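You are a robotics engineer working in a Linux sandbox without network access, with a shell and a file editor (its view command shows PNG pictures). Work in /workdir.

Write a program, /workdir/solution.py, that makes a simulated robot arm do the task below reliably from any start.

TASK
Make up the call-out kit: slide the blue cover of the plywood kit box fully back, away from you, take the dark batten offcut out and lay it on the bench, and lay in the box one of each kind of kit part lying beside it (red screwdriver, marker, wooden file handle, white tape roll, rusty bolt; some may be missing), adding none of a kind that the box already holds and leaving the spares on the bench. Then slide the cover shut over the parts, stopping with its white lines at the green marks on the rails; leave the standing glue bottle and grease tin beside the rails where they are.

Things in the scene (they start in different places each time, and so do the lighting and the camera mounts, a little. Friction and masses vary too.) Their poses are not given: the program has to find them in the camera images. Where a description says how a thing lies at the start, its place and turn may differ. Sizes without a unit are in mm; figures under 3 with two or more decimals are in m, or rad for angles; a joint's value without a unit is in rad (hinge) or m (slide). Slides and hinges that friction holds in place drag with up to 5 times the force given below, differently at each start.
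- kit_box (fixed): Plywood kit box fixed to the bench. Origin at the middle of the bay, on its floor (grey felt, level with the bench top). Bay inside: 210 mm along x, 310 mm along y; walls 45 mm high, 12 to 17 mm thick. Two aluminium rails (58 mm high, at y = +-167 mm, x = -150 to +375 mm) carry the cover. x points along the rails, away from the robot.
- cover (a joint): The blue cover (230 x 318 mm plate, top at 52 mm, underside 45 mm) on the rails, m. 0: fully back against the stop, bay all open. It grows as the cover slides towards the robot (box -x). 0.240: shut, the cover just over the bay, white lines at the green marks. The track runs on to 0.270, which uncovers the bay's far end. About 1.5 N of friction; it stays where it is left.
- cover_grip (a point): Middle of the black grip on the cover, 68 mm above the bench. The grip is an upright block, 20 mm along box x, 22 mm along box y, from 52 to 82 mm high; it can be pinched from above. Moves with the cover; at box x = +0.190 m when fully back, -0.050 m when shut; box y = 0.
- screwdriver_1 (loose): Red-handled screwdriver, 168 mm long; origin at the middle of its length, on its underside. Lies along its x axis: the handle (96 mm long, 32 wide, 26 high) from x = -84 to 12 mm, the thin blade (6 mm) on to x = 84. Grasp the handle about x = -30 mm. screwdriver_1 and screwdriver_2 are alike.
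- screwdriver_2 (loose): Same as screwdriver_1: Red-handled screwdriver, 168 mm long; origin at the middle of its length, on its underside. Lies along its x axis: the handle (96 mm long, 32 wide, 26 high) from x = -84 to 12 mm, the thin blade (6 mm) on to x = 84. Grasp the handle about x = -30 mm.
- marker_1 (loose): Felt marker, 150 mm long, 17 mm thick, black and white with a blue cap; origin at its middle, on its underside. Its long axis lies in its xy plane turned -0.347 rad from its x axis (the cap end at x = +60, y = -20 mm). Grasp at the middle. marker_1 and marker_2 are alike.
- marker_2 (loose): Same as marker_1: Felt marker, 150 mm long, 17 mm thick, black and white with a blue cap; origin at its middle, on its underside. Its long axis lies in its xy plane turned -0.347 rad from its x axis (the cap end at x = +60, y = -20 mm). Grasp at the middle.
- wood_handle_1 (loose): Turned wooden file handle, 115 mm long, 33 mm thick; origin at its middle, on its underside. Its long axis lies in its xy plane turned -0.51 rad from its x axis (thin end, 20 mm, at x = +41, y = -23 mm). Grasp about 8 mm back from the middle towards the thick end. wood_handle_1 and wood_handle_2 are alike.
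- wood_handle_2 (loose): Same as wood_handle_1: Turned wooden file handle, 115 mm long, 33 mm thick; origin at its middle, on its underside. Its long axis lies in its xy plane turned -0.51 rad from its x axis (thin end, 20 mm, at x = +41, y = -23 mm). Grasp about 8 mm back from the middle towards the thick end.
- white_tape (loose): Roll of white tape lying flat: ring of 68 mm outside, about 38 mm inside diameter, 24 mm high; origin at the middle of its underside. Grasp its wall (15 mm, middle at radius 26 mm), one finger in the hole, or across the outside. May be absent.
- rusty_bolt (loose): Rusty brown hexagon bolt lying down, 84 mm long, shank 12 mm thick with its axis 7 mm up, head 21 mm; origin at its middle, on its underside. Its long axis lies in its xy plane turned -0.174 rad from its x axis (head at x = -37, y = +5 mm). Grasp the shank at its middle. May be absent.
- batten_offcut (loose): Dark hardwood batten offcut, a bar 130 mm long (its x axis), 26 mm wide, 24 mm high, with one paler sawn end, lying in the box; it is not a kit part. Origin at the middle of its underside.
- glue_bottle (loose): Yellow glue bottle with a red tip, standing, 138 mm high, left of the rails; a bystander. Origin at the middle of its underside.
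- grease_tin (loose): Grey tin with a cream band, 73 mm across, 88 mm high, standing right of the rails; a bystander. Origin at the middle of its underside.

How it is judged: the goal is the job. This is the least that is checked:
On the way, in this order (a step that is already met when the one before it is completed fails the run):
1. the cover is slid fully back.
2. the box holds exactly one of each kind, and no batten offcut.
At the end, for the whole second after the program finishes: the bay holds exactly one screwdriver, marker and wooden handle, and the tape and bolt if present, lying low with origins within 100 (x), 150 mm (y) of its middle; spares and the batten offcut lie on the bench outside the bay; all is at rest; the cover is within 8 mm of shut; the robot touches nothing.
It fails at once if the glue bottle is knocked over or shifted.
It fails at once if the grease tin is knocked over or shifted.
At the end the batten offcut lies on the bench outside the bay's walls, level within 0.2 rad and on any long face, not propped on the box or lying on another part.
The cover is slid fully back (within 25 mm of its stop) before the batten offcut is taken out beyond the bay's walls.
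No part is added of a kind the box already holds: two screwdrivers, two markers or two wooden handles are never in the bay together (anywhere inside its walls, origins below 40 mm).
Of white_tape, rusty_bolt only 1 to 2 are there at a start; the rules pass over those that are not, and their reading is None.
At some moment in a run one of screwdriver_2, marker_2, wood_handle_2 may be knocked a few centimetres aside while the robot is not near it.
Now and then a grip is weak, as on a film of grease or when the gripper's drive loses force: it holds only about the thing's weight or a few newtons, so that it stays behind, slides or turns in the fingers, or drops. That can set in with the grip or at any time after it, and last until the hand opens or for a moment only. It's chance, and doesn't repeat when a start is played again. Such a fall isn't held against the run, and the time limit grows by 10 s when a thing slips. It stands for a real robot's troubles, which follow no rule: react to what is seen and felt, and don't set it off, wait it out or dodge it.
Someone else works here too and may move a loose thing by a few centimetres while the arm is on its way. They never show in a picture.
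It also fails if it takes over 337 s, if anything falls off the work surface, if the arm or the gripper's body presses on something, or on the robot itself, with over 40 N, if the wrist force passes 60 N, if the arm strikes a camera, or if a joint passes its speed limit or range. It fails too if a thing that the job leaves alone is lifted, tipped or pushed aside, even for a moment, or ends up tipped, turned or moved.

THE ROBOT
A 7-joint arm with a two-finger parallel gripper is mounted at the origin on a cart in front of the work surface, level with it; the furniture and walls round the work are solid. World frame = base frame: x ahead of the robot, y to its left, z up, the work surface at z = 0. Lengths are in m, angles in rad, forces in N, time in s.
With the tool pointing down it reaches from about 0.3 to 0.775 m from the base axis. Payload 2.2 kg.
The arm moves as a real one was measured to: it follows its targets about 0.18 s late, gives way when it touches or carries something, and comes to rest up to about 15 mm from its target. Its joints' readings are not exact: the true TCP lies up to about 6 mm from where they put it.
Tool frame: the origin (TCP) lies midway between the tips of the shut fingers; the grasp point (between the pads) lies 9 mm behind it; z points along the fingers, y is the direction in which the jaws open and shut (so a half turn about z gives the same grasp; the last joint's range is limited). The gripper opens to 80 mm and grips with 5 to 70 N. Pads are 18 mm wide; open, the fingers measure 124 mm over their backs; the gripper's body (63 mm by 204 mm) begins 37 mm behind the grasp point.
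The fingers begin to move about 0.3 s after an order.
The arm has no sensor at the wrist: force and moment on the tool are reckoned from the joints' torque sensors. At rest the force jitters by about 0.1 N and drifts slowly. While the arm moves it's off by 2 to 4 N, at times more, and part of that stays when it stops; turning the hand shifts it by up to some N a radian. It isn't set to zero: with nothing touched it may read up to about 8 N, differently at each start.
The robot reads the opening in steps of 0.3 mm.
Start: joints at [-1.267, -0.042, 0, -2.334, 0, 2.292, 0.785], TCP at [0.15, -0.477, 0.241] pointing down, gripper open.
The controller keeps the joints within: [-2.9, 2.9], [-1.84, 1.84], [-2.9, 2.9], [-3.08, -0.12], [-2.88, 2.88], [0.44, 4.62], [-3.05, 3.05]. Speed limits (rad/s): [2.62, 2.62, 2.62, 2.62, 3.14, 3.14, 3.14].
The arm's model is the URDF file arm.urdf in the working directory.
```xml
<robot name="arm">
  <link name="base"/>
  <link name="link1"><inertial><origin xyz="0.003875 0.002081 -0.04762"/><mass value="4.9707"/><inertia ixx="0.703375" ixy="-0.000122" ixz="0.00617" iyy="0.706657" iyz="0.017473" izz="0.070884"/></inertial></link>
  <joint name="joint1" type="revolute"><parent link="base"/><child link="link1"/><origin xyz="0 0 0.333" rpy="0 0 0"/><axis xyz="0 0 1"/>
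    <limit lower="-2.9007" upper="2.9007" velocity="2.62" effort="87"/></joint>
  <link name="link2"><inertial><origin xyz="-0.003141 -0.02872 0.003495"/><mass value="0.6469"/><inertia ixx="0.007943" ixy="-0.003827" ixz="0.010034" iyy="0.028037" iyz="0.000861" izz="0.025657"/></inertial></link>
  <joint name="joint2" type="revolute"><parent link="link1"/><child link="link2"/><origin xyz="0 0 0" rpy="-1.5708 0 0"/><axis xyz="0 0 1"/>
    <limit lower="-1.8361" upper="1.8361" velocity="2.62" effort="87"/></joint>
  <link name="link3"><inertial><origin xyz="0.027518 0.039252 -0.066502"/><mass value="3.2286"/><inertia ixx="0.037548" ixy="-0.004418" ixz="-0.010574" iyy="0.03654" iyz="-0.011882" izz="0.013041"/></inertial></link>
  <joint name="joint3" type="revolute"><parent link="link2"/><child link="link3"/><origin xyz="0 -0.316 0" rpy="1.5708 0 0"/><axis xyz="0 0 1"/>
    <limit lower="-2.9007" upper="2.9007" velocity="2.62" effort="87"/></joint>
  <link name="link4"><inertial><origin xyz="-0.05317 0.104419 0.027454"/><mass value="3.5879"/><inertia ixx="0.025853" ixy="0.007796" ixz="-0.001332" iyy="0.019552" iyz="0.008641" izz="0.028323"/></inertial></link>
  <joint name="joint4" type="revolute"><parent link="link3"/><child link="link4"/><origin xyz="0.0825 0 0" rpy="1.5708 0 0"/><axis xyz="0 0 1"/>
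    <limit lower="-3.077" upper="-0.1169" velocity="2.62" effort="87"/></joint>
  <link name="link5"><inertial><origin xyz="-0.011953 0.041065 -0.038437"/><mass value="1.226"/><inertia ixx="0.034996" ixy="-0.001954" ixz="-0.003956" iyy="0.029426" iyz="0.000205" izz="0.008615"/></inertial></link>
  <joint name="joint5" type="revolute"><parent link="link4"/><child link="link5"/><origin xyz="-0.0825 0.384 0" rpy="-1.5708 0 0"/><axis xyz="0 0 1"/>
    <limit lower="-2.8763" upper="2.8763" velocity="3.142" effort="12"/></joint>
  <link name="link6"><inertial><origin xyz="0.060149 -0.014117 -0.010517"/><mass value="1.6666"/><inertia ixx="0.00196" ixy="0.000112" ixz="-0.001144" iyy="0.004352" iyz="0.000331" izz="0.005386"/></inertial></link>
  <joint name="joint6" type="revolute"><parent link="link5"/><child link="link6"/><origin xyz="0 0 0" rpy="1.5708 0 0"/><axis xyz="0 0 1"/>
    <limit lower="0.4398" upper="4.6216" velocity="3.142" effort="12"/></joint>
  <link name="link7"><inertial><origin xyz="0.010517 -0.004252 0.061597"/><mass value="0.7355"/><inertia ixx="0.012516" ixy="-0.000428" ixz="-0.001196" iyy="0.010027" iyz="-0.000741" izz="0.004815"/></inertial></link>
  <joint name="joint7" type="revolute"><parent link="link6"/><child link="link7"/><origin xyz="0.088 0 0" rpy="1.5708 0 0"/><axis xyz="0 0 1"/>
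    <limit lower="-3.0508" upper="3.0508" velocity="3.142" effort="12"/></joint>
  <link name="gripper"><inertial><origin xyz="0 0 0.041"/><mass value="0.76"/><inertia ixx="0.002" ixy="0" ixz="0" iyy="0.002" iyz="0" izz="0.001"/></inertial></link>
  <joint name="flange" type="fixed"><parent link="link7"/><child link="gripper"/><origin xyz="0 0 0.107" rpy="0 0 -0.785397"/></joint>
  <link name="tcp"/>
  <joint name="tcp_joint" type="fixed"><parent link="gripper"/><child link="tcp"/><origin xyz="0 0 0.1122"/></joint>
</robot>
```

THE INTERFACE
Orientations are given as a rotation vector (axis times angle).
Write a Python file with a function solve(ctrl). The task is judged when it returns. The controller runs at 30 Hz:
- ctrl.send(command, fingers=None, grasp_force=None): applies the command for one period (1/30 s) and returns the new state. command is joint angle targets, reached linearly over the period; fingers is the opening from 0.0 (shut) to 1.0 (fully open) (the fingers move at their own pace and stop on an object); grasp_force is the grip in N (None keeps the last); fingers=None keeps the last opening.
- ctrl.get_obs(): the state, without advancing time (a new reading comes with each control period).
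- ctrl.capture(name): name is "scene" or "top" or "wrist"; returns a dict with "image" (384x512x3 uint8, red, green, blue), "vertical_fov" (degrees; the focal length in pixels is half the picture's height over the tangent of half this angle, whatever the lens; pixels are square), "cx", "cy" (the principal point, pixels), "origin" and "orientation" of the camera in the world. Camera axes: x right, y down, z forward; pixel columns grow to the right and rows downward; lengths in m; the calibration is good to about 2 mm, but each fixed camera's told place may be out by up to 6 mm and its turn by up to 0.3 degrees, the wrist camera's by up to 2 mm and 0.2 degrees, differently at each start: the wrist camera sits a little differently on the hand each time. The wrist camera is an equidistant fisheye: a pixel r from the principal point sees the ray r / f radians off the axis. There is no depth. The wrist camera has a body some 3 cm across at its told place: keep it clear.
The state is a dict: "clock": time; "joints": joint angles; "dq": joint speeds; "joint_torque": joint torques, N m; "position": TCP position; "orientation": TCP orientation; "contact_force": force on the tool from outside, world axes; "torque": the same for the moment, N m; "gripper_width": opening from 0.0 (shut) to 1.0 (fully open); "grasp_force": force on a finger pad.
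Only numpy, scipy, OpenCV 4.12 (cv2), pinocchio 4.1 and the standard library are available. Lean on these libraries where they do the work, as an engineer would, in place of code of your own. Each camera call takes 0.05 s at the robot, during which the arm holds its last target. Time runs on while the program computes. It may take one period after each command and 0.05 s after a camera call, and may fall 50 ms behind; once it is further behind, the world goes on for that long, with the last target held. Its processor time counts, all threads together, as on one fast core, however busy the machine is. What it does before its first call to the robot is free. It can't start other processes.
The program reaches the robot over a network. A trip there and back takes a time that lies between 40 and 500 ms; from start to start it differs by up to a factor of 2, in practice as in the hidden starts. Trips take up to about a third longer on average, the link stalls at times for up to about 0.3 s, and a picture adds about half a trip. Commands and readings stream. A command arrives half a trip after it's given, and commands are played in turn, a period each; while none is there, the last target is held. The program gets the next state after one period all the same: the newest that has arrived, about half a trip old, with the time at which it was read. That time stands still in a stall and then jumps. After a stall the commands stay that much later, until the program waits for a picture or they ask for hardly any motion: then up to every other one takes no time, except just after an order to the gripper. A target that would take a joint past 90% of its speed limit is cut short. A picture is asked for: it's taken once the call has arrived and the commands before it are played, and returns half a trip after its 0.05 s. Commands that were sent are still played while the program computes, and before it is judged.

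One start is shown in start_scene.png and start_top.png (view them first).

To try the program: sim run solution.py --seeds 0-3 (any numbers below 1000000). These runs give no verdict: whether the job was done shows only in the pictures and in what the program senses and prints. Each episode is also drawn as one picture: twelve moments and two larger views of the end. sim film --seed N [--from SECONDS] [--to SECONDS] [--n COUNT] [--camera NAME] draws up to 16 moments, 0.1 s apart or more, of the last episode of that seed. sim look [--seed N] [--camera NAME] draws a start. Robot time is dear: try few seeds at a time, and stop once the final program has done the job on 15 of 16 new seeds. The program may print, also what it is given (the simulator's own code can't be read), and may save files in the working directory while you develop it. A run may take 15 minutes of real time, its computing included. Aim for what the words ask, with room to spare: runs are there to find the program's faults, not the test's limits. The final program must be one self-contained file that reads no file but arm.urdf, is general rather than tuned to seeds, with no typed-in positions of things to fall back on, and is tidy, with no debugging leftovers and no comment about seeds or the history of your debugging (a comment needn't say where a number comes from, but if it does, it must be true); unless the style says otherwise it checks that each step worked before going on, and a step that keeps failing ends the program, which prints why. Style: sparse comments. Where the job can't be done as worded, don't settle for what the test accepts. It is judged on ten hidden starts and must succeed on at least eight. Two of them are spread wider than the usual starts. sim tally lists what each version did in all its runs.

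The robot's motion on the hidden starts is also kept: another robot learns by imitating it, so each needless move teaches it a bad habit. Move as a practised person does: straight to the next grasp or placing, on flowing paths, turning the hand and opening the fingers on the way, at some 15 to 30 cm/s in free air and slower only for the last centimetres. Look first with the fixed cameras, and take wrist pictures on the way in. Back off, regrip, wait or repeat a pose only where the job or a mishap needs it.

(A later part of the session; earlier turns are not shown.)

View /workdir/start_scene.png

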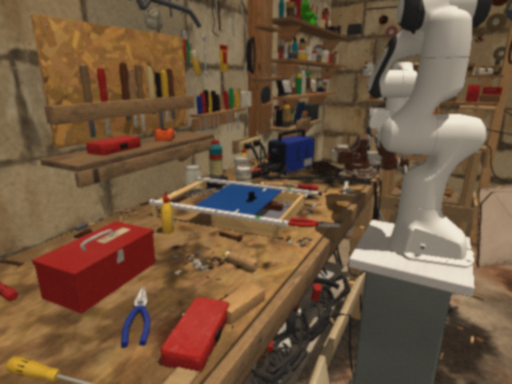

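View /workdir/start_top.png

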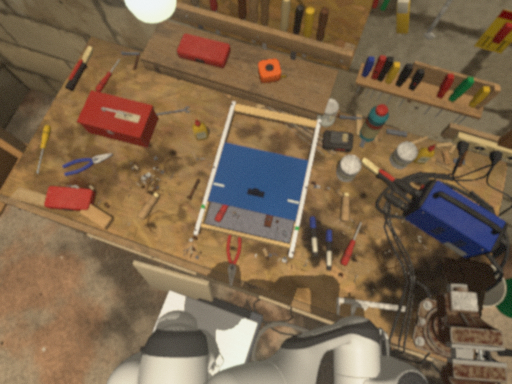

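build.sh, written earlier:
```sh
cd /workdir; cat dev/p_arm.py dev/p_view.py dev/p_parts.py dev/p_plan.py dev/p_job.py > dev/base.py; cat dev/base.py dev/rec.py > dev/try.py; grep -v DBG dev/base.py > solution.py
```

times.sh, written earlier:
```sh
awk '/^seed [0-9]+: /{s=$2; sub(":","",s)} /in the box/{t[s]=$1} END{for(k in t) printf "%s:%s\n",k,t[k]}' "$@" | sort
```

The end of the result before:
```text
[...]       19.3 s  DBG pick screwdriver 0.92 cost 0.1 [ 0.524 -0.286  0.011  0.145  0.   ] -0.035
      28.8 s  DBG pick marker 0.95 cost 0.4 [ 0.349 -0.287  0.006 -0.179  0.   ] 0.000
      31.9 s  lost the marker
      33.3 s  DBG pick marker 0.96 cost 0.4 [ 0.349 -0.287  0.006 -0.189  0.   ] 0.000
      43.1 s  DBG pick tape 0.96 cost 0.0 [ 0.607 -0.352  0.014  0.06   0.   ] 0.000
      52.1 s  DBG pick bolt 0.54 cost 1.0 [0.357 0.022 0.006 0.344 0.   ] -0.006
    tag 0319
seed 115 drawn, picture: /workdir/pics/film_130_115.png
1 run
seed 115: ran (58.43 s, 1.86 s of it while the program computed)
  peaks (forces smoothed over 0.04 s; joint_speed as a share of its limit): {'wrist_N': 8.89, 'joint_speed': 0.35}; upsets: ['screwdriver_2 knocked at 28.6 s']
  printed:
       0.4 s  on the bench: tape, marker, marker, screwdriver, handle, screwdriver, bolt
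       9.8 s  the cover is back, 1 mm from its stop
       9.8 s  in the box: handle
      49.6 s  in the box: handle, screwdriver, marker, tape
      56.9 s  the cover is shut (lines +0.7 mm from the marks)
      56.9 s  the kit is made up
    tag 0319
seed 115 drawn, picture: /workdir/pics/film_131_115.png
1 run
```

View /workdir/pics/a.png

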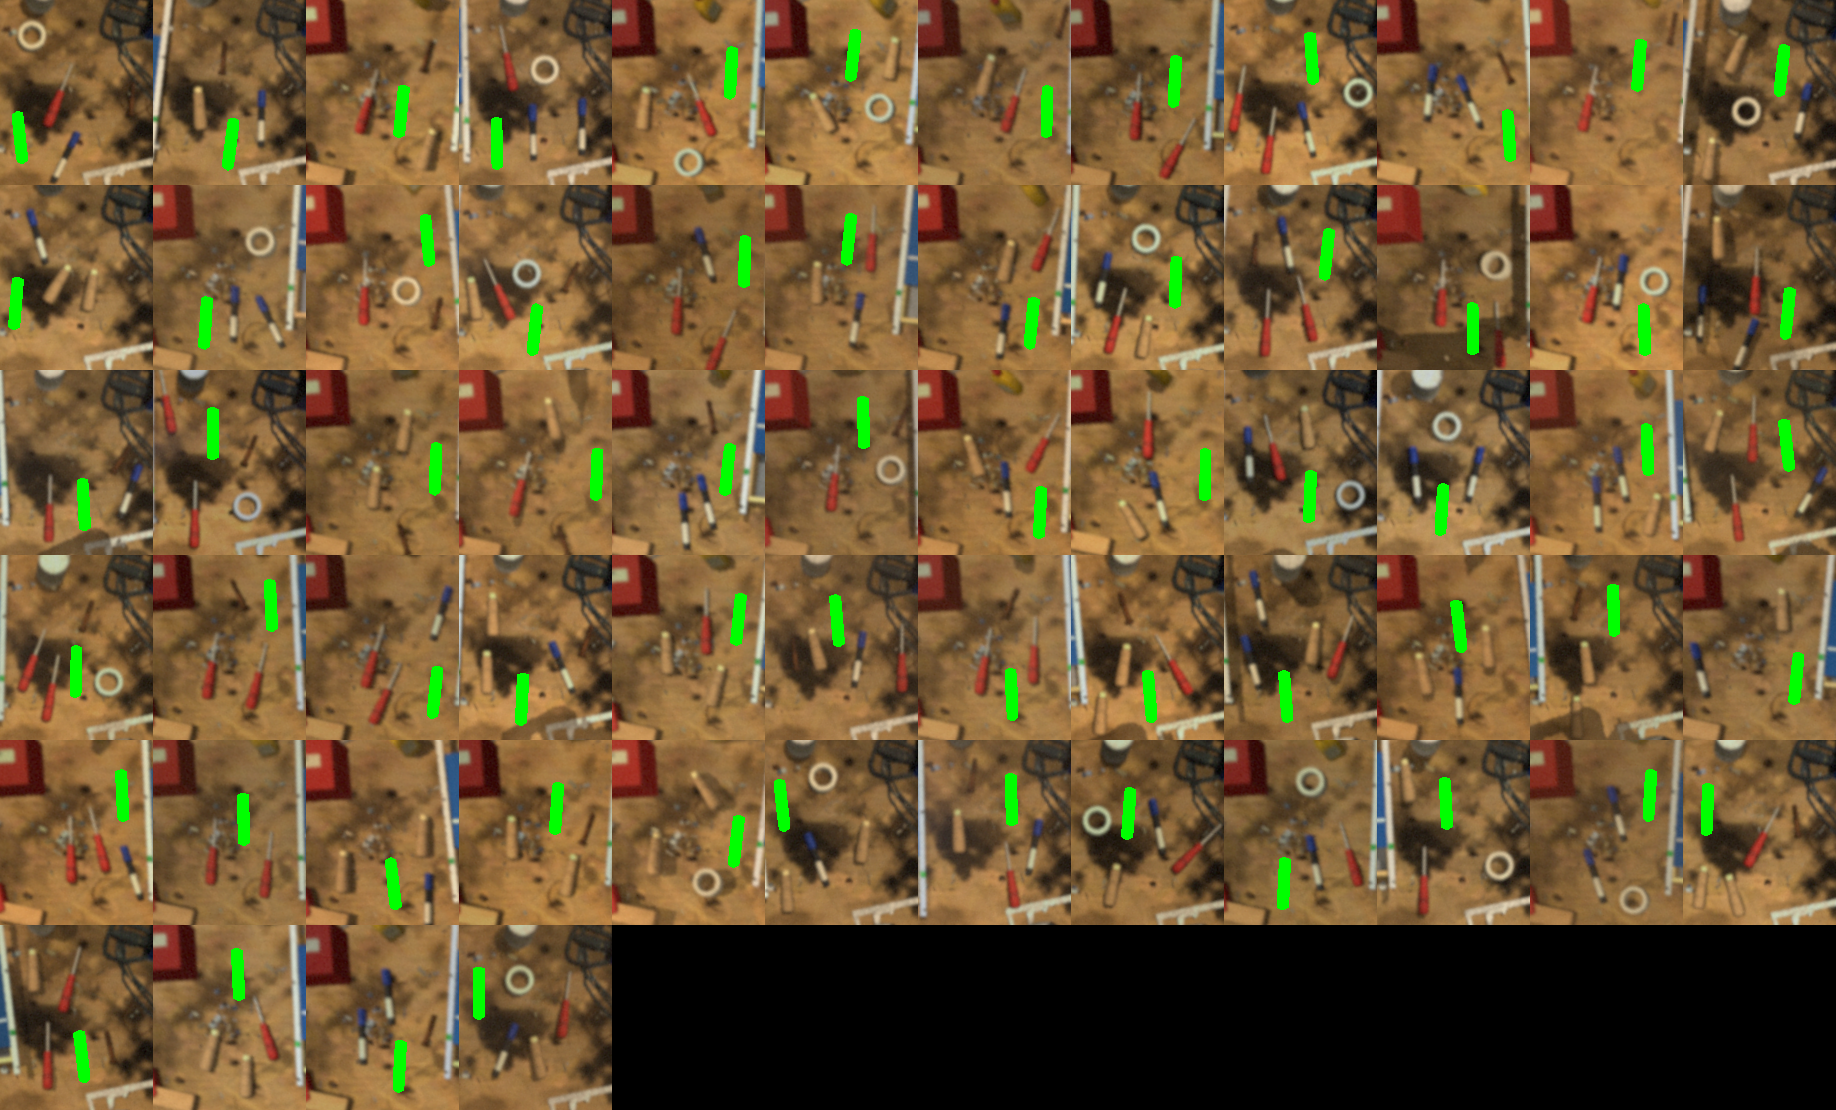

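```bash
cd /workdir && PYTHONPATH=dev python3 - <<'E'
from sub import sub
sub('dev/p_arm.py',
('''        self.unloaded = np.array(self.obs["contact_force"])  # as read at the latest picture, in free air
''',''),('''        self.unloaded = np.array(self.obs["contact_force"])
''',''))
sub('dev/p_job.py',
("BUMP, SNAG = 15.0, 9.0\n","BUMP = 15.0\n"),
('''        def snagged():
            if arm.obs["position"][2] < box.level + 0.05 and arm.unloaded[2] - arm.obs["contact_force"][2] > SNAG:
                arm.opening = wide
            return arm.opening > 0

''',''),
('''        last_held, wide = arm.pose[:2].copy(), min(hold.width + 0.028, FULL_OPEN)
''','''        last_held = arm.pose[:2].copy()
'''),
('''            if not arm.move(legs, lambda: lost() or snagged()):
                if snagged():
                    self.say(f"what was taken for the {hold.kind.name} is stuck fast")
                    arm.hold(0.5)
                    gripped = False
                break
''','''            if not arm.move(legs, lost):
                break
'''),
("arm.pose[3], 0], wide)","arm.pose[3], 0], min(hold.width + 0.028, FULL_OPEN))"),
('''            if part in scene.unseen and 0 < part.score < 0.7 and not scene.in_bay(part):
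''','''            dispensable = part.kind in PAIRED or 0 < part.score < 0.7
            if part in scene.unseen and dispensable and not scene.in_bay(part):
                # What cannot be made out from close by may be a fixture, which must not be pulled at.
'''))
E
sh dev/build.sh; sed -n '/def approach/,/def to_bench/p' solution.py; sim run solution.py --seeds 116-119 | tee /tmp/r4.txt; python3 dev/bays.py $(sh dev/times.sh /tmp/r4.txt); md5sum solution.py
```

View /workdir/pics/b.png

```text
    def approach(self, part):
        """Sees to it that the part has just been seen from close by; False if it is not there."""
        arm, scene = self.arm, self.scene
        for _ in range(3):
            if (np.array_equal(self.looked_from, arm.pose) and part in scene.fresh
                    and np.linalg.norm(part.xy - arm.pose[:2]) < (0.15 if part.kind is BATTEN else 0.09)):
                break
            _, opening, hold = scene.best_grasp(part)
            xy = part.xy - 0.035 * heading(hold.pose[3])
            self.travel(np.r_[xy, self.box.level + HOVER, hold.pose[3], 0], opening)
            self.take_in(arm.look())
            if part not in scene.parts:
                return False
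            dispensable = part.kind in PAIRED or 0 < part.score < 0.7
            if part in scene.unseen and dispensable and not scene.in_bay(part):
                # What cannot be made out from close by may be a fixture, which must not be pulled at.
                scene.parts.remove(part)
                return False
            if np.linalg.norm(part.xy - arm.pose[:2]) < 0.09:
                break
        return True

    def pick(self, part):
        arm = self.arm
        cost, opening, hold = self.scene.best_grasp(part)
        pose = hold.pose
        if cost > 80:
            raise Failure(f"the hand has no room to reach the {part.kind.name}")
        arm.opening = opening
        if abs(pose[3] - arm.pose[3]) > 0.7:
            self.travel(np.r_[pose[:2], self.box.level + HOVER, pose[3], 0])
        if not self.descend(pose, 0, arm.bump_watch(BUMP)):
            self.say(f"bumped into something on the way to the {part.kind.name}")
            self.scene.misses.append(pose)
            arm.opening = opening
            return None
        self.wait_for_fingers(opening - hold.width)
        self.scene.parts.remove(part)
        return hold

    def carry(self, hold, choose_place):
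        """Lays the held part down where choose_place says; False if it was lost on the way."""
        arm, scene, box = self.arm, self.scene, self.box
        last_held = arm.pose[:2].copy()
        way_out, gripped = scene.way_out(hold.part_at(hold.pose)), False

        def lost():
            nonlocal gripped
            if arm.width > 0.7 * hold.width:
                last_held[:] = arm.obs["position"][:2]
                gripped |= arm.obs["grasp_force"] > 1
            return arm.width < 0.55 * hold.width

        for attempt in range(2):
            pose, _ = choose_place(hold)
            legs, way_out = self.rise(pose, way_out), (0, 0)
            x, y = box.local(arm.pose[:2])
            if x > 0.08 and abs(y) > RAIL_Y > abs(box.local(pose[:2])[1]):
                # Round the corner of the cover, so that nothing can drop on it.
                via = box.world([0.02, np.sign(y) * (RAIL_Y + 0.02)])
                legs.append((np.r_[via, scene.safe_height(via, via, 0.14), (arm.pose[3] + pose[3]) / 2, 0], FAST))
            legs.append((np.r_[pose[:2], scene.safe_height(pose, pose, 0.145), pose[3], 0], FAST))
            if not arm.move(legs, lost):
                break
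            view = arm.look()
            if lost():
                break
            self.take_in(view, hold)
            pose, opening = choose_place(hold)
            bumped = arm.bump_watch(BUMP)
            if self.descend(pose, opening, lambda: lost() or bumped()):
                self.wait_for_fingers(opening - hold.width)
                scene.parts.append(hold.part_at(pose))
                scene.present.add(hold.kind)
                return True
            if lost():
                break
            self.say(f"the {hold.kind.name} met something on the way down")
            arm.opening = opening if attempt else 0
            arm.hold(0.6 * attempt)
        self.say(f"{'lost' if gripped else 'missed'} the {hold.kind.name}")
        if gripped:
            scene.present.add(hold.kind)
        else:
            scene.misses.append(hold.pose)
        above = last_held - 0.035 * heading(arm.pose[3])
        self.travel(np.r_[above, box.level + 0.2, arm.pose[3], 0], min(hold.width + 0.028, FULL_OPEN))
        self.take_in(arm.look())
        self.dropped = next((part for part in scene.fresh if part.kind is hold.kind), None)
        return False

    def to_bench(self, hold):
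seed 116: ran (73.87 s, 2.21 s of it while the program computed)
  peaks (forces smoothed over 0.04 s; joint_speed as a share of its limit): {'wrist_N': 11.44, 'joint_speed': 0.43}; upsets: ['marker_2 knocked at 42.7 s']
  printed:
       0.4 s  on the bench: tape, marker, marker, handle, screwdriver, handle, bolt
       9.8 s  the cover is back, 0 mm from its stop
       9.8 s  in the box: screwdriver
      42.4 s  lost the tape
      64.4 s  in the box: screwdriver, handle, marker, tape, bolt
      72.4 s  the cover is shut (lines +2.3 mm from the marks)
      72.4 s  the kit is made up
seed 117: ran (67.43 s, 2.56 s of it while the program computed)
  peaks (forces smoothed over 0.04 s; joint_speed as a share of its limit): {'wrist_N': 6.08, 'joint_speed': 0.29}; upsets: ['screwdriver_2 was moved 29 mm at 27.1 s', 'screwdriver_2 knocked at 41.6 s']
  printed:
       0.3 s  on the bench: tape, marker, marker, handle, screwdriver, screwdriver, bolt, handle
       9.7 s  the cover is back, 0 mm from its stop
       9.7 s  in the box: handle
      58.5 s  in the box: handle, screwdriver, marker, tape, bolt
      66.0 s  the cover is shut (lines +1.9 mm from the marks)
      66.0 s  the kit is made up
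seed 118: ran (54.52 s, 2.38 s of it while the program computed)
  peaks (forces smoothed over 0.04 s; joint_speed as a share of its limit): {'wrist_N': 5.38, 'joint_speed': 0.31}; upsets: ['screwdriver_2 was moved 15 mm at 15.9 s', 'marker_2 knocked at 19.7 s']
  printed:
       0.2 s  on the bench: marker, screwdriver, screwdriver, bolt, handle, handle
       9.7 s  the cover is back, 0 mm from its stop
       9.7 s  in the box: marker
      46.1 s  in the box: marker, handle, screwdriver, bolt
      53.1 s  the cover is shut (lines +1.8 mm from the marks)
      53.1 s  the kit is made up
seed 119: ran (56.87 s, 1.62 s of it while the program computed)
  peaks (forces smoothed over 0.04 s; joint_speed as a share of its limit): {'wrist_N': 9.24, 'joint_speed': 0.39}; upsets: ['screwdriver_2 was moved 27 mm at 28.2 s', 'marker_2 knocked at 32.6 s']
  printed:
       0.2 s  on the bench: marker, marker, screwdriver, bolt, handle, screwdriver
      10.1 s  the cover is back, 0 mm from its stop
      10.1 s  in the box: handle
      47.7 s  in the box: handle, marker, screwdriver, bolt
      55.5 s  the cover is shut (lines +2.3 mm from the marks)
      55.5 s  the kit is made up
seed 116 drawn, picture: /workdir/pics/film_135_116.png
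seed 117 drawn, picture: /workdir/pics/film_135_117.png
seed 118 drawn, picture: /workdir/pics/film_135_118.png
seed 119 drawn, picture: /workdir/pics/film_135_119.png
4 run
d842322d91f298dcdf8e8a212642cfc3  solution.py
```

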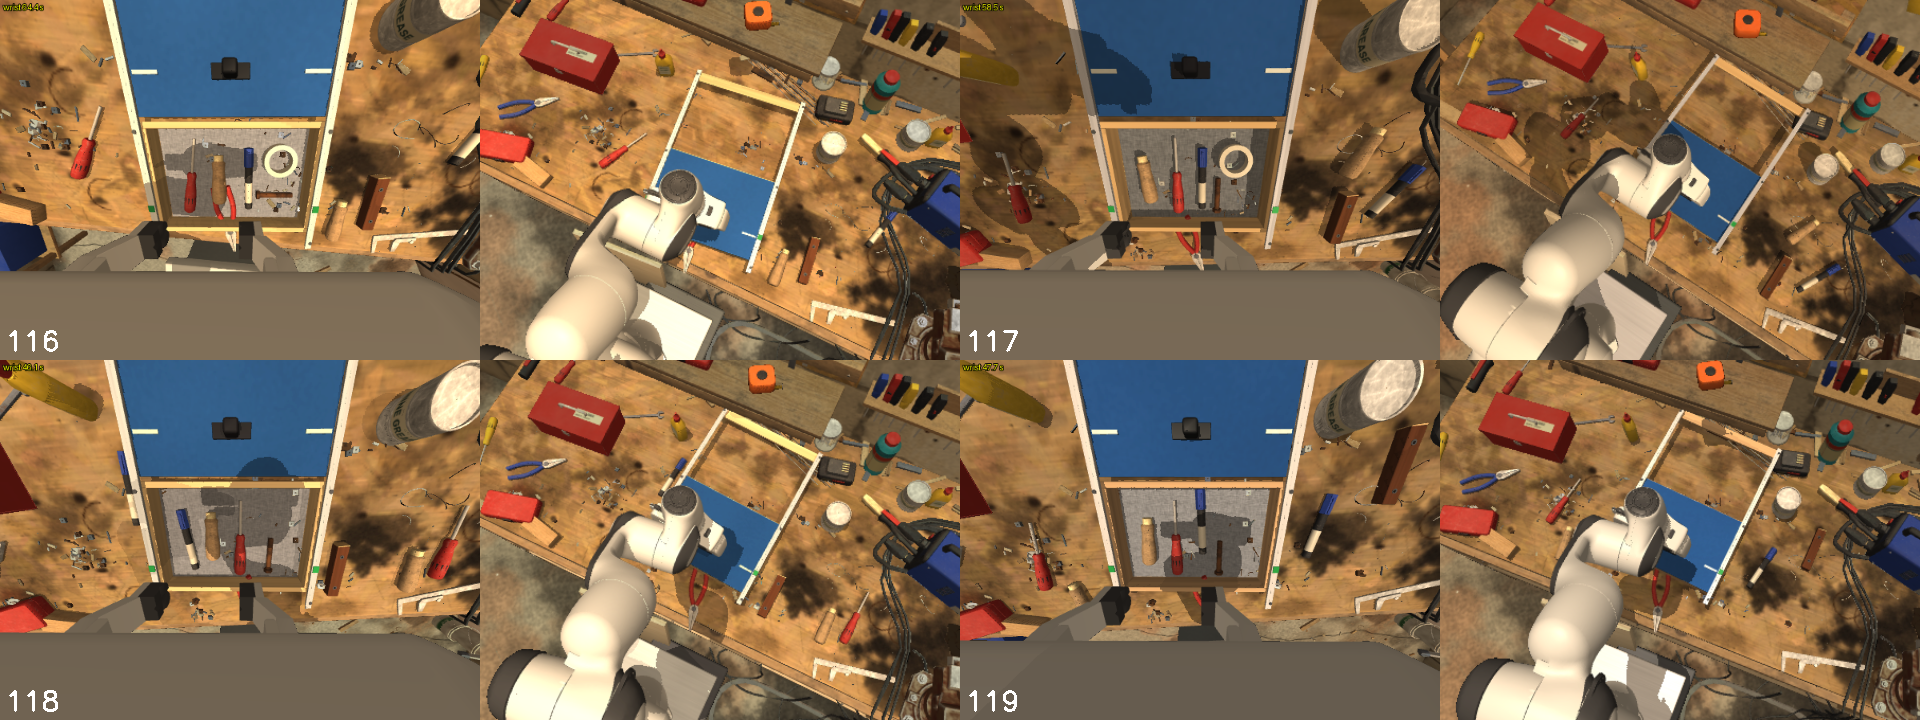

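```bash
cd /workdir && sim film --seed 119 --from 16 --to 28 --n 12 --camera wrist | tee /tmp/f; cp $(awk '{print $NF}' /tmp/f) pics/b.png; PYTHONPATH=dev python3 - <<'E'
from sub import sub
sub('dev/p_parts.py',
('''        self.bare = self._blur(maps["wood"], 0.01)
''','''        self.bare, self.red = self._blur(maps["wood"], 0.01), maps["red"]
'''))
sub('dev/p_plan.py',
('''        self.misses = []''','''        self.fixtures = []  # solids for fixed things that poke into the bay
        self.misses = []'''),
('''    def _box_solids(self):''','''    def note_fixtures(self, plan):
        """Red in the bay that belongs to no part is a fixed tool reaching in through the wall."""
        red = plan.xy[cv2.erode(plan.red, np.ones((3, 3))) > 0.5]
        spots = np.unique(np.round(red[np.all(np.abs(self.box.local(red)) < BAY, axis=1)] / 0.008), axis=0) * 0.008
        if len(spots):
            spots = spots[clearance(np.c_[spots, np.zeros(len(spots))][:, None], self._part_solids()) > 0.012]
        self.fixtures = [(x, y, 0, 0, 0, 0.006, self.box.level + 0.015) for x, y in spots]

    def _box_solids(self):'''),
('''        solids = []
        for part in self.parts:''','''        solids = list(self.fixtures)
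        for part in self.parts:'''))
sub('dev/p_job.py',
('''        self.scene.update(Plan(view, self.box, view.tcp[:2], np.minimum(np.abs(corners).max(axis=0), 0.26)), not hold)
        self.looked_from''','''        self.latest = Plan(view, self.box, view.tcp[:2], np.minimum(np.abs(corners).max(axis=0), 0.26))
        self.scene.update(self.latest, not hold)
        self.looked_from'''),
("        self.top = self.scene = self.box = None","        self.top = self.latest = self.scene = self.box = None"),
('''        scene = self.scene
        inside = [''','''        scene = self.scene
        scene.note_fixtures(self.latest)
        inside = ['''))
E
sh dev/build.sh; sim run dev/try.py --seeds 116
cat > dev/v21.py <<'E'
from show import *
import os
ims=[]
for f in sorted(glob.glob('data/run_*'),key=os.path.getmtime)[-24:]:
    tag=f[9:13]; log,vs,ts,b=load(tag)
    v=next((v for v in vs[1:] if v.tcp[2]>.23 and v.tcp[2]<.26),None)
    if v is None: continue
    b.refine(v); S=Scene(b,np.zeros((0,7)),np.zeros((0,7))); P=Plan(v,b,v.tcp[:2],(.2,.26)); S.update(P,True); S.note_fixtures(P)
    im=draw(v,S.parts)
    for x in S.fixtures: cv2.circle(im,tuple(np.int32(v.project(np.r_[x[:2],.012]))),3,(0,255,255),1)
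    ims.append(im[60:320,80:400])
ims+=[ims[0]*0]*(-len(ims)%6)
save('pics/a.png',np.vstack([np.hstack(ims[i:i+6]) for i in range(0,len(ims),6)]))
E
python3 dev/v21.py
```

View /workdir/pics/b.png

View /workdir/pics/a.png

```text
picture: /workdir/pics/part_24_119.png
seed 116: ran (67.35 s, 2.23 s of it while the program computed)
  peaks (forces smoothed over 0.04 s; joint_speed as a share of its limit): {'wrist_N': 8.77, 'joint_speed': 0.77}; upsets: ['marker_2 knocked at 39.5 s']
  printed:
       0.4 s  on the bench: tape, marker, marker, handle, screwdriver, handle, bolt
       7.5 s  DBG aim [-0.0002  0.0017  0.    ] level 0.0018 drag 4.3 0.1317 of 0.1704
       9.8 s  the cover is back, 0 mm from its stop
       9.8 s  in the box: screwdriver
       9.8 s  DBG pick batten 0.97 cost 1.0 [ 0.442 -0.082  0.014 -0.085 -0.08 ] 0.000
      14.9 s  DBG place batten [-0.06 -0.32] [0.015 0.09  0.   ] w 0.0259 sc0.91
      18.8 s  DBG pick handle 0.91 cost 1.3 [ 0.553 -0.271  0.014  0.504  0.08 ] -0.008
      23.4 s  DBG place handle [-0.008 -0.04 ] [0.015 0.09  0.   ] w 0.0305 sc0.90
      28.1 s  DBG pick marker 0.94 cost 0.6 [ 0.542 -0.428  0.007 -0.334  0.   ] 0.000
      33.1 s  DBG place marker [ 0.    -0.105] [ 0.008  0.09  -0.16 ] w 0.0160 sc0.90 ha0.00
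      38.1 s  DBG pick tape 0.97 cost 0.0 [ 0.635 -0.348  0.015  0.09   0.   ] 0.000
      43.5 s  DBG place tape [0.05  0.025] [0.016 0.79  0.   ] w 0.0666 sc0.90 ha0.00 ma0.00
      48.5 s  DBG pick bolt 0.84 cost 4.4 [ 0.544  0.382  0.005 -0.169  0.   ] -0.026
      54.3 s  DBG place bolt [-0.066 -0.1  ] [ 0.009  0.09  -0.16 ] w 0.0110 sc0.89 ha0.00 ma0.66 ta0.85
      58.6 s  in the box: screwdriver, handle, marker, tape, bolt
      64.2 s  DBG aim [-0.0002  0.0017  0.    ] level 0.0027 drag 3.7 0.2234 of -0.2400
      65.8 s  the cover is shut (lines +0.3 mm from the marks)
      65.8 s  the kit is made up
    tag 9313
seed 116 drawn, picture: /workdir/pics/film_136_116.png
1 run
```

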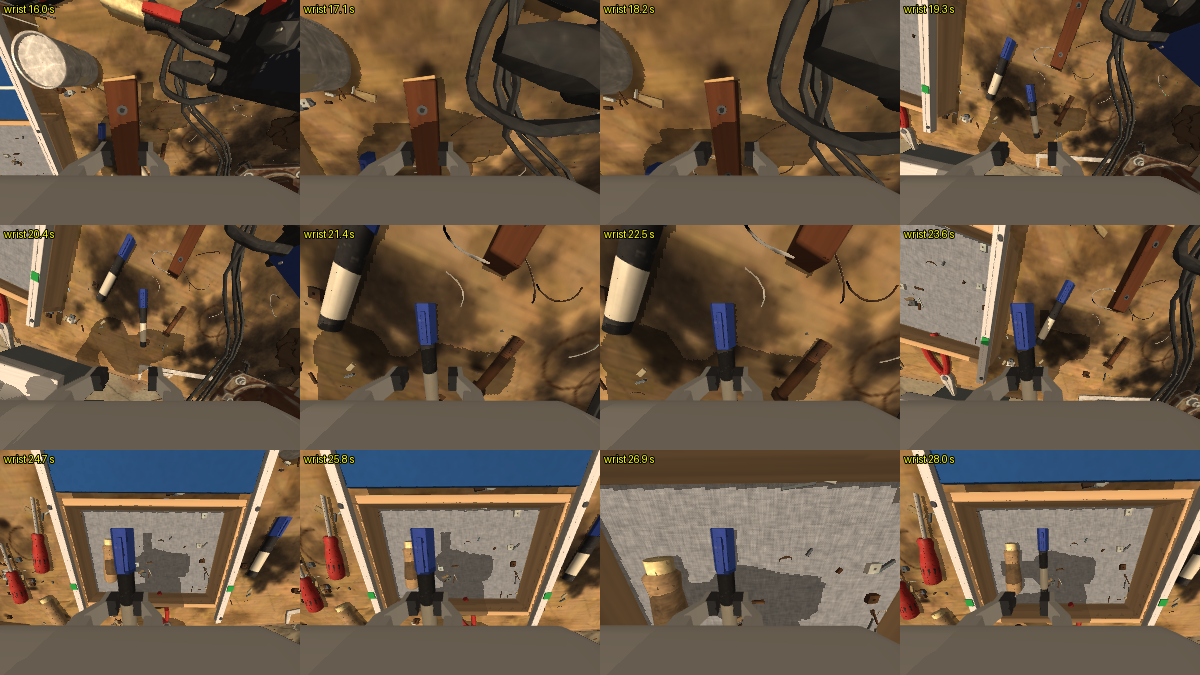

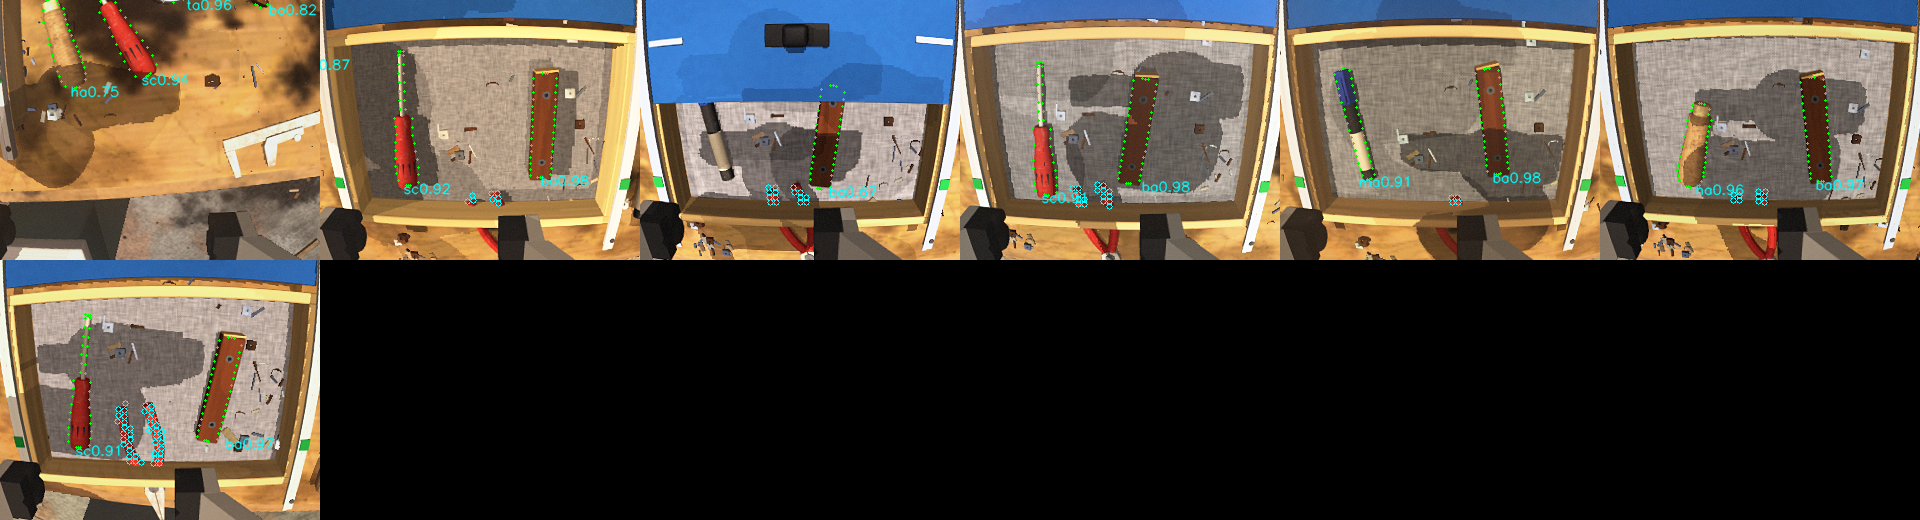

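```bash
cd /workdir && python3 - <<'E'
import sys; sys.path.insert(0,'dev')
from lib import *
log,pics=pickle.load(open('data/run_9313.pkl','rb'))
lim=np.array([2.62]*4+[3.14]*3)
s=[(np.abs(l[3]['dq']/lim).max(),np.abs(l[3]['dq']/lim).argmax(),round(l[3]['clock'],2),np.round(l[3]['position'],3)) for l in log]
for x in sorted(s,key=lambda x:-x[0])[:6]: print(x)
q=np.array([l[0] for l in log]); d=np.abs(np.diff(q,axis=0))*30/lim; i=d.max(1).argmax(); print(d.max(),d[i].argmax(),log[i][3]['clock'])
E
python3 dev/show.py 9313:-7,-5,-3,-2
```

View /workdir/pics/a.png

```text
(np.float64(0.7665968731102579), np.int64(2), 57.45, array([ 0.38 , -0.118,  0.086]))
(np.float64(0.7538170754024967), np.int64(2), 57.48, array([ 0.381, -0.116,  0.093]))
(np.float64(0.7194111278260242), np.int64(4), 55.84, array([ 0.38 , -0.111,  0.043]))
(np.float64(0.7179718514553476), np.int64(0), 55.77, array([ 0.38 , -0.11 ,  0.053]))
(np.float64(0.7137475590091333), np.int64(2), 57.42, array([ 0.38, -0.12,  0.08]))
(np.float64(0.7081422347074358), np.int64(0), 55.72, array([ 0.379, -0.111,  0.063]))
2.2395736175580585 2 56.8333
```

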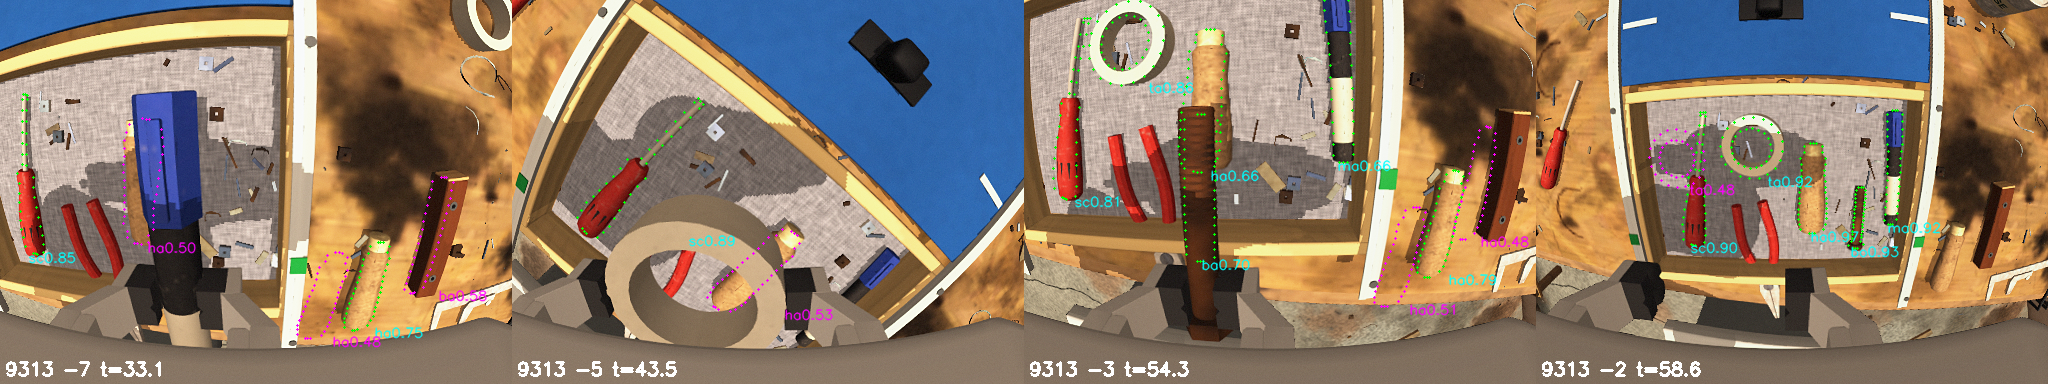

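```bash
cd /workdir && python3 - <<'E'
import sys; sys.path.insert(0,'dev')
from lib import *
np.set_printoptions(precision=3,suppress=True,linewidth=200)
log,pics=pickle.load(open('data/run_9313.pkl','rb'))
for l in [l for l in log if 54.4<l[3]['clock']<58][::3]: print(round(l[3]['clock'],2),l[1],np.array(l[0])[[0,2,4]],np.array(l[3]['joints'])[[0,2,4]])
import os
for f in sorted(glob.glob('data/run_*'),key=os.path.getmtime)[-24:]:
    log,_=pickle.load(open(f,'rb')); q=np.array([l[1] for l in log]); print(f[9:13],np.abs(np.diff(q,axis=0)).max(0)*30,np.abs(q[:,[2,4]]).max(0))
E
```

```text
54.58 [-0.233 -0.142  0.    -2.757 -0.     2.615  0.462] [-0.254  0.015  0.023] [-0.238  0.006  0.003]
54.71 [-0.234 -0.14   0.001 -2.757 -0.003  2.618  0.465] [-0.259  0.018 -0.012] [-0.238  0.006  0.003]
54.79 [-0.243 -0.126  0.007 -2.759 -0.026  2.637  0.482] [-0.278  0.03  -0.087] [-0.238  0.006  0.003]
54.87 [-0.265 -0.089  0.02  -2.763 -0.097  2.687  0.536] [-0.31   0.042 -0.203] [-0.238  0.006  0.003]
54.99 [-0.285 -0.029  0.018 -2.763 -0.235  2.757  0.644] [-0.297  0.001 -0.381] [-0.238  0.006  0.003]
55.07 [-0.252  0.04  -0.044 -2.753 -0.398  2.821  0.775] [-0.178 -0.133 -0.522] [-0.238  0.006  0.003]
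55.17 [-0.15   0.108 -0.164 -2.74  -0.495  2.877  0.86 ] [-0.009 -0.296 -0.547] [-0.239  0.006  0.   ]
55.3 [ 0.02   0.177 -0.327 -2.733 -0.471  2.94   0.854] [ 0.23  -0.492 -0.385] [-0.258  0.014 -0.068]
55.39 [ 0.217  0.253 -0.479 -2.735 -0.27   3.008  0.716] [ 0.268 -0.54  -0.111] [-0.28   0.019 -0.176]
55.47 [ 0.25   0.311 -0.48  -2.728 -0.127  3.052  0.614] [ 0.233 -0.466 -0.049] [-0.285  0.007 -0.296]
55.54 [ 0.231  0.35  -0.45  -2.719 -0.069  3.081  0.573] [ 0.197 -0.417 -0.019] [-0.257 -0.041 -0.415]
55.68 [ 0.212  0.376 -0.426 -2.711 -0.041  3.1    0.552] [ 0.181 -0.398 -0.004] [-0.088 -0.223 -0.505]
55.81 [ 0.2    0.391 -0.412 -2.706 -0.028  3.11   0.542] [ 0.175 -0.392  0.002] [ 0.141 -0.415 -0.362]
55.9 [ 0.195  0.398 -0.406 -2.704 -0.022  3.115  0.538] [ 0.174 -0.39   0.003] [ 0.227 -0.467 -0.173]
55.98 [ 0.194  0.399 -0.405 -2.703 -0.021  3.116  0.537] [ 0.174 -0.39   0.003] [ 0.238 -0.462 -0.087]
56.1 [ 0.194  0.399 -0.405 -2.703 -0.021  3.116  0.537] [ 0.174 -0.39   0.003] [ 0.224 -0.438 -0.043]
56.17 [ 0.194  0.399 -0.405 -2.703 -0.021  3.116  0.537] [ 0.174 -0.39   0.003] [ 0.212 -0.423 -0.031]
56.27 [ 0.194  0.399 -0.405 -2.703 -0.021  3.116  0.537] [ 0.174 -0.39   0.003] [ 0.201 -0.411 -0.024]
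56.4 [ 0.194  0.399 -0.405 -2.703 -0.021  3.116  0.537] [ 0.174 -0.391  0.003] [ 0.195 -0.407 -0.021]
56.48 [ 0.195  0.397 -0.407 -2.704 -0.023  3.115  0.538] [ 0.194 -0.414 -0.024] [ 0.194 -0.406 -0.021]
56.6 [ 0.206  0.384 -0.419 -2.709 -0.034  3.105  0.546] [ 0.234 -0.462 -0.081] [ 0.194 -0.406 -0.021]
56.7 [ 0.233  0.346 -0.453 -2.72  -0.073  3.078  0.575] [ 0.261 -0.516 -0.158] [ 0.194 -0.405 -0.021]
56.8 [ 0.249  0.275 -0.495 -2.734 -0.196  3.025  0.661] [ 0.142 -0.502 -0.405] [ 0.194 -0.405 -0.021]
56.9 [ 0.001  0.164 -0.31  -2.734 -0.479  2.928  0.858] [-0.194 -0.062 -0.593] [ 0.194 -0.405 -0.021]
56.99 [-0.218  0.067 -0.09  -2.743 -0.487  2.839  0.851] [-0.308  0.04  -0.433] [ 0.196 -0.408 -0.023]
57.08 [-0.286 -0.01   0.01  -2.745 -0.392  2.763  0.781] [-0.304  0.07  -0.292] [ 0.214 -0.431 -0.047]
57.17 [-0.272 -0.063  0.04  -2.726 -0.296  2.69   0.728] [-0.248  0.058 -0.209] [ 0.238 -0.471 -0.115]
57.31 [-0.225 -0.093  0.04  -2.691 -0.22   2.619  0.699] [-0.179  0.029 -0.147] [ 0.165 -0.46  -0.35 ]
57.38 [-0.174 -0.111  0.032 -2.647 -0.161  2.551  0.686] [-0.123  0.005 -0.1  ] [ 0.041 -0.363 -0.454]
57.48 [-0.127 -0.123  0.023 -2.598 -0.114  2.486  0.68 ] [-0.079 -0.004 -0.06 ] [-0.139 -0.173 -0.458]
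57.6 [-0.085 -0.127  0.014 -2.544 -0.075  2.424  0.681] [-0.04  -0.011 -0.029] [-0.246 -0.015 -0.333]
57.69 [-0.048 -0.127  0.008 -2.488 -0.042  2.365  0.685] [-0.01  -0.017 -0.007] [-0.238  0.024 -0.248]
57.76 [-0.021 -0.122  0.003 -2.44  -0.017  2.32   0.689] [ 0.006 -0.02   0.008] [-0.211  0.029 -0.201]
57.88 [-0.006 -0.118  0.001 -2.412 -0.004  2.294  0.693] [ 0.012 -0.02   0.013] [-0.151  0.026 -0.133]
57.98 [-0.002 -0.117  0.    -2.403 -0.     2.286  0.694] [ 0.014 -0.018  0.013] [-0.106  0.018 -0.091]
7430 [0.788 0.799 0.773 0.739 1.037 0.716 1.587] [0.3   0.315]
2000 [0.987 0.821 0.945 0.829 1.127 0.746 1.114] [0.325 0.345]
5442 [0.683 0.787 0.25  0.805 0.324 0.594 0.645] [0.097 0.1  ]
3797 [0.664 0.792 0.434 1.357 0.564 0.861 0.63 ] [0.159 0.169]
2499 [0.701 0.798 0.269 1.109 0.367 0.644 1.749] [0.108 0.112]
8634 [1.001 1.078 0.947 1.902 1.142 1.217 1.16 ] [0.326 0.345]
9123 [0.796 0.787 0.767 0.772 1.042 0.716 1.113] [0.299 0.317]
9177 [0.655 0.787 0.252 1.068 0.329 0.708 0.978] [0.118 0.126]
5764 [0.655 0.786 0.249 0.798 0.331 0.56  0.559] [0.098 0.102]
0790 [0.689 0.794 0.    1.023 0.    0.616 1.017] [0. 0.]
1722 [0.712 0.8   0.586 0.85  0.798 0.602 1.619] [0.256 0.269]
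1550 [0.694 0.785 0.384 0.999 0.532 0.706 0.809] [0.15 0.16]
8189 [0.706 1.089 0.696 0.876 0.992 0.991 1.24 ] [0.289 0.303]
4243 [0.737 0.796 0.298 1.177 0.351 0.672 1.813] [0.137 0.148]
5881 [0.879 0.799 0.847 0.838 1.083 0.73  1.079] [0.31 0.33]
2695 [0.682 0.812 0.267 0.747 0.357 0.639 0.636] [0.106 0.11 ]
8530 [0.675 0.803 0.44  0.782 0.562 0.72  0.729] [0.158 0.167]
4321 [0.721 0.787 0.705 1.15  1.    0.688 1.01 ] [0.289 0.306]
5077 [0.773 0.793 0.752 1.42  1.027 0.925 1.066] [0.296 0.314]
5334 [1.115 0.849 1.041 1.036 1.184 0.768 1.163] [0.337 0.356]
9778 [0.716 0.831 0.264 1.25  0.338 0.665 1.594] [0.102 0.105]
9548 [0.713 0.832 0.352 1.128 0.488 0.668 1.644] [0.134 0.146]
0319 [0.658 0.857 0.196 0.928 0.204 0.715 0.609] [0.119 0.123]
9313 [3.937 1.173 3.364 1.236 3.313 1.129 2.313] [0.495 0.509]
```

```bash
cd /workdir && cat > dev/ik.py <<'E'
from lib import *
from base import *
np.set_printoptions(precision=2,suppress=True,linewidth=200)
class C:
    def get_obs(s): return dict(joints=np.array([-1.267,-0.042,0,-2.334,0,2.292,0.785]),position=np.array([.15,-.477,.241]),orientation=Rotation.from_matrix(hand_rotation([0,0,0,-1.267,0])).as_rotvec())
    def send(s,q,**k): s.L.append(s.a.q.copy()); s.Q.append(q); return s.get_obs()
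def mk(W,g):
    def ik(self,position,rotation,q):
        for _ in range(3):
            jac=self._jacobian(q,self.tcp); now=pin.updateFramePlacement(self.model,self.data,self.tcp)
            error=np.r_[position-now.translation,pin.log3(rotation@now.rotation.T)]
            system=np.block([[np.diag(W),jac.T],[jac,-1e-7*np.eye(6)]])
            pull=1 if g is None else min(g*np.linalg.norm(error[:3]),1)
            q=q+np.linalg.solve(system,np.r_[-pull*self.POSTURE*q,error])[:7]
        return q
    return ik
e=.01
for name,W,g in [('old',Arm.POSTURE+e,None),('g0',Arm.POSTURE+e,0),('g8',Arm.POSTURE+e,8),('g8w',np.array([.3,e,1,e,1,e,.1]),8),('g8w5',np.array([e,e,1,e,3,e,e]),8),('g8w3',np.array([e,e,3,e,1,e,e]),8)]:
    Arm._ik=mk(W,g); out=[]; ex=[]; end=[]
    for pose in ([.38,-.11,.009,.09,-.16],[.35,.0,.009,0,.08],[.35,.0,.009,0,.32],[.35,-.25,.006,0,.16],[.42,.1,.012,0,.32],[.45,0,.012,0,-.24],[.5,.1,.012,0,.32],[.38,0,.012,1.57,.3],[.38,0,.012,.8,.3],[.7,.2,.012,0,.3]):
        pose=np.array(pose); c=C(); c.L=[];c.Q=[]; a=Arm(c); c.a=a
        a.move([(np.r_[pose[:2],.145,pose[3],0],FAST)]); c.L=[];c.Q=[]
        near=backed_off(pose,.03); a.move([(at_height(near,.09),.22),(near,MEDIUM),(backed_off(pose,.012),.11),(pose,SLOW)])
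        a.move([(near,MEDIUM),(at_height(near,.115),FAST),(np.r_[.5,0,.2,0,0],FAST)])
        L=np.array(c.L); out.append(np.abs(np.diff(L[:,:6],axis=0)).max()*30); ex.append(np.abs(L[:,[2,4]]).max()); end.append(np.abs(L[-1,[2,4]]).max())
    print(name,np.array(out),np.array(ex),np.array(end))
E
python3 dev/ik.py
```

```text
old [ 4.27  2.54 26.28  0.75  7.78  1.2   1.09  0.68  0.74  0.95] [0.52 0.34 1.67 0.23 0.75 0.45 0.5  0.15 0.3  0.22] [0. 0. 0. 0. 0. 0. 0. 0. 0. 0.]
g0 [1.89 1.54 1.55 0.76 1.56 1.26 1.06 0.68 0.74 0.95] [0.87 0.63 1.21 0.3  0.99 0.61 0.58 0.15 0.42 0.21] [0.05 0.07 0.15 0.03 0.02 0.01 0.1  0.02 0.03 0.11]
g8 [1.87 1.12 1.56 0.76 1.56 1.25 1.06 0.68 0.74 0.95] [0.71 0.51 1.14 0.26 0.9  0.53 0.55 0.15 0.38 0.21] [0.05 0.03 0.02 0.01 0.07 0.08 0.1  0.   0.02 0.03]
g8w [1.95 1.03 1.49 0.74 1.54 1.3  1.1  0.68 0.74 0.95] [0.77 0.5  1.14 0.25 0.91 0.58 0.55 0.15 0.37 0.21] [0.02 0.04 0.04 0.08 0.06 0.09 0.11 0.01 0.04 0.03]
g8w5 [1.98 1.42 1.78 0.76 1.52 1.15 1.08 0.68 0.74 0.95] [0.66 0.5  1.17 0.24 0.8  0.45 0.46 0.15 0.37 0.28] [0.03 0.02 0.04 0.01 0.02 0.02 0.05 0.01 0.01 0.  ]
g8w3 [1.83 1.16 1.52 0.77 1.58 1.3  1.2  0.68 0.74 0.95] [0.9  0.66 1.17 0.32 1.03 0.64 0.68 0.15 0.41 0.3 ] [0.08 0.05 0.02 0.03 0.09 0.09 0.13 0.   0.03 0.09]
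```

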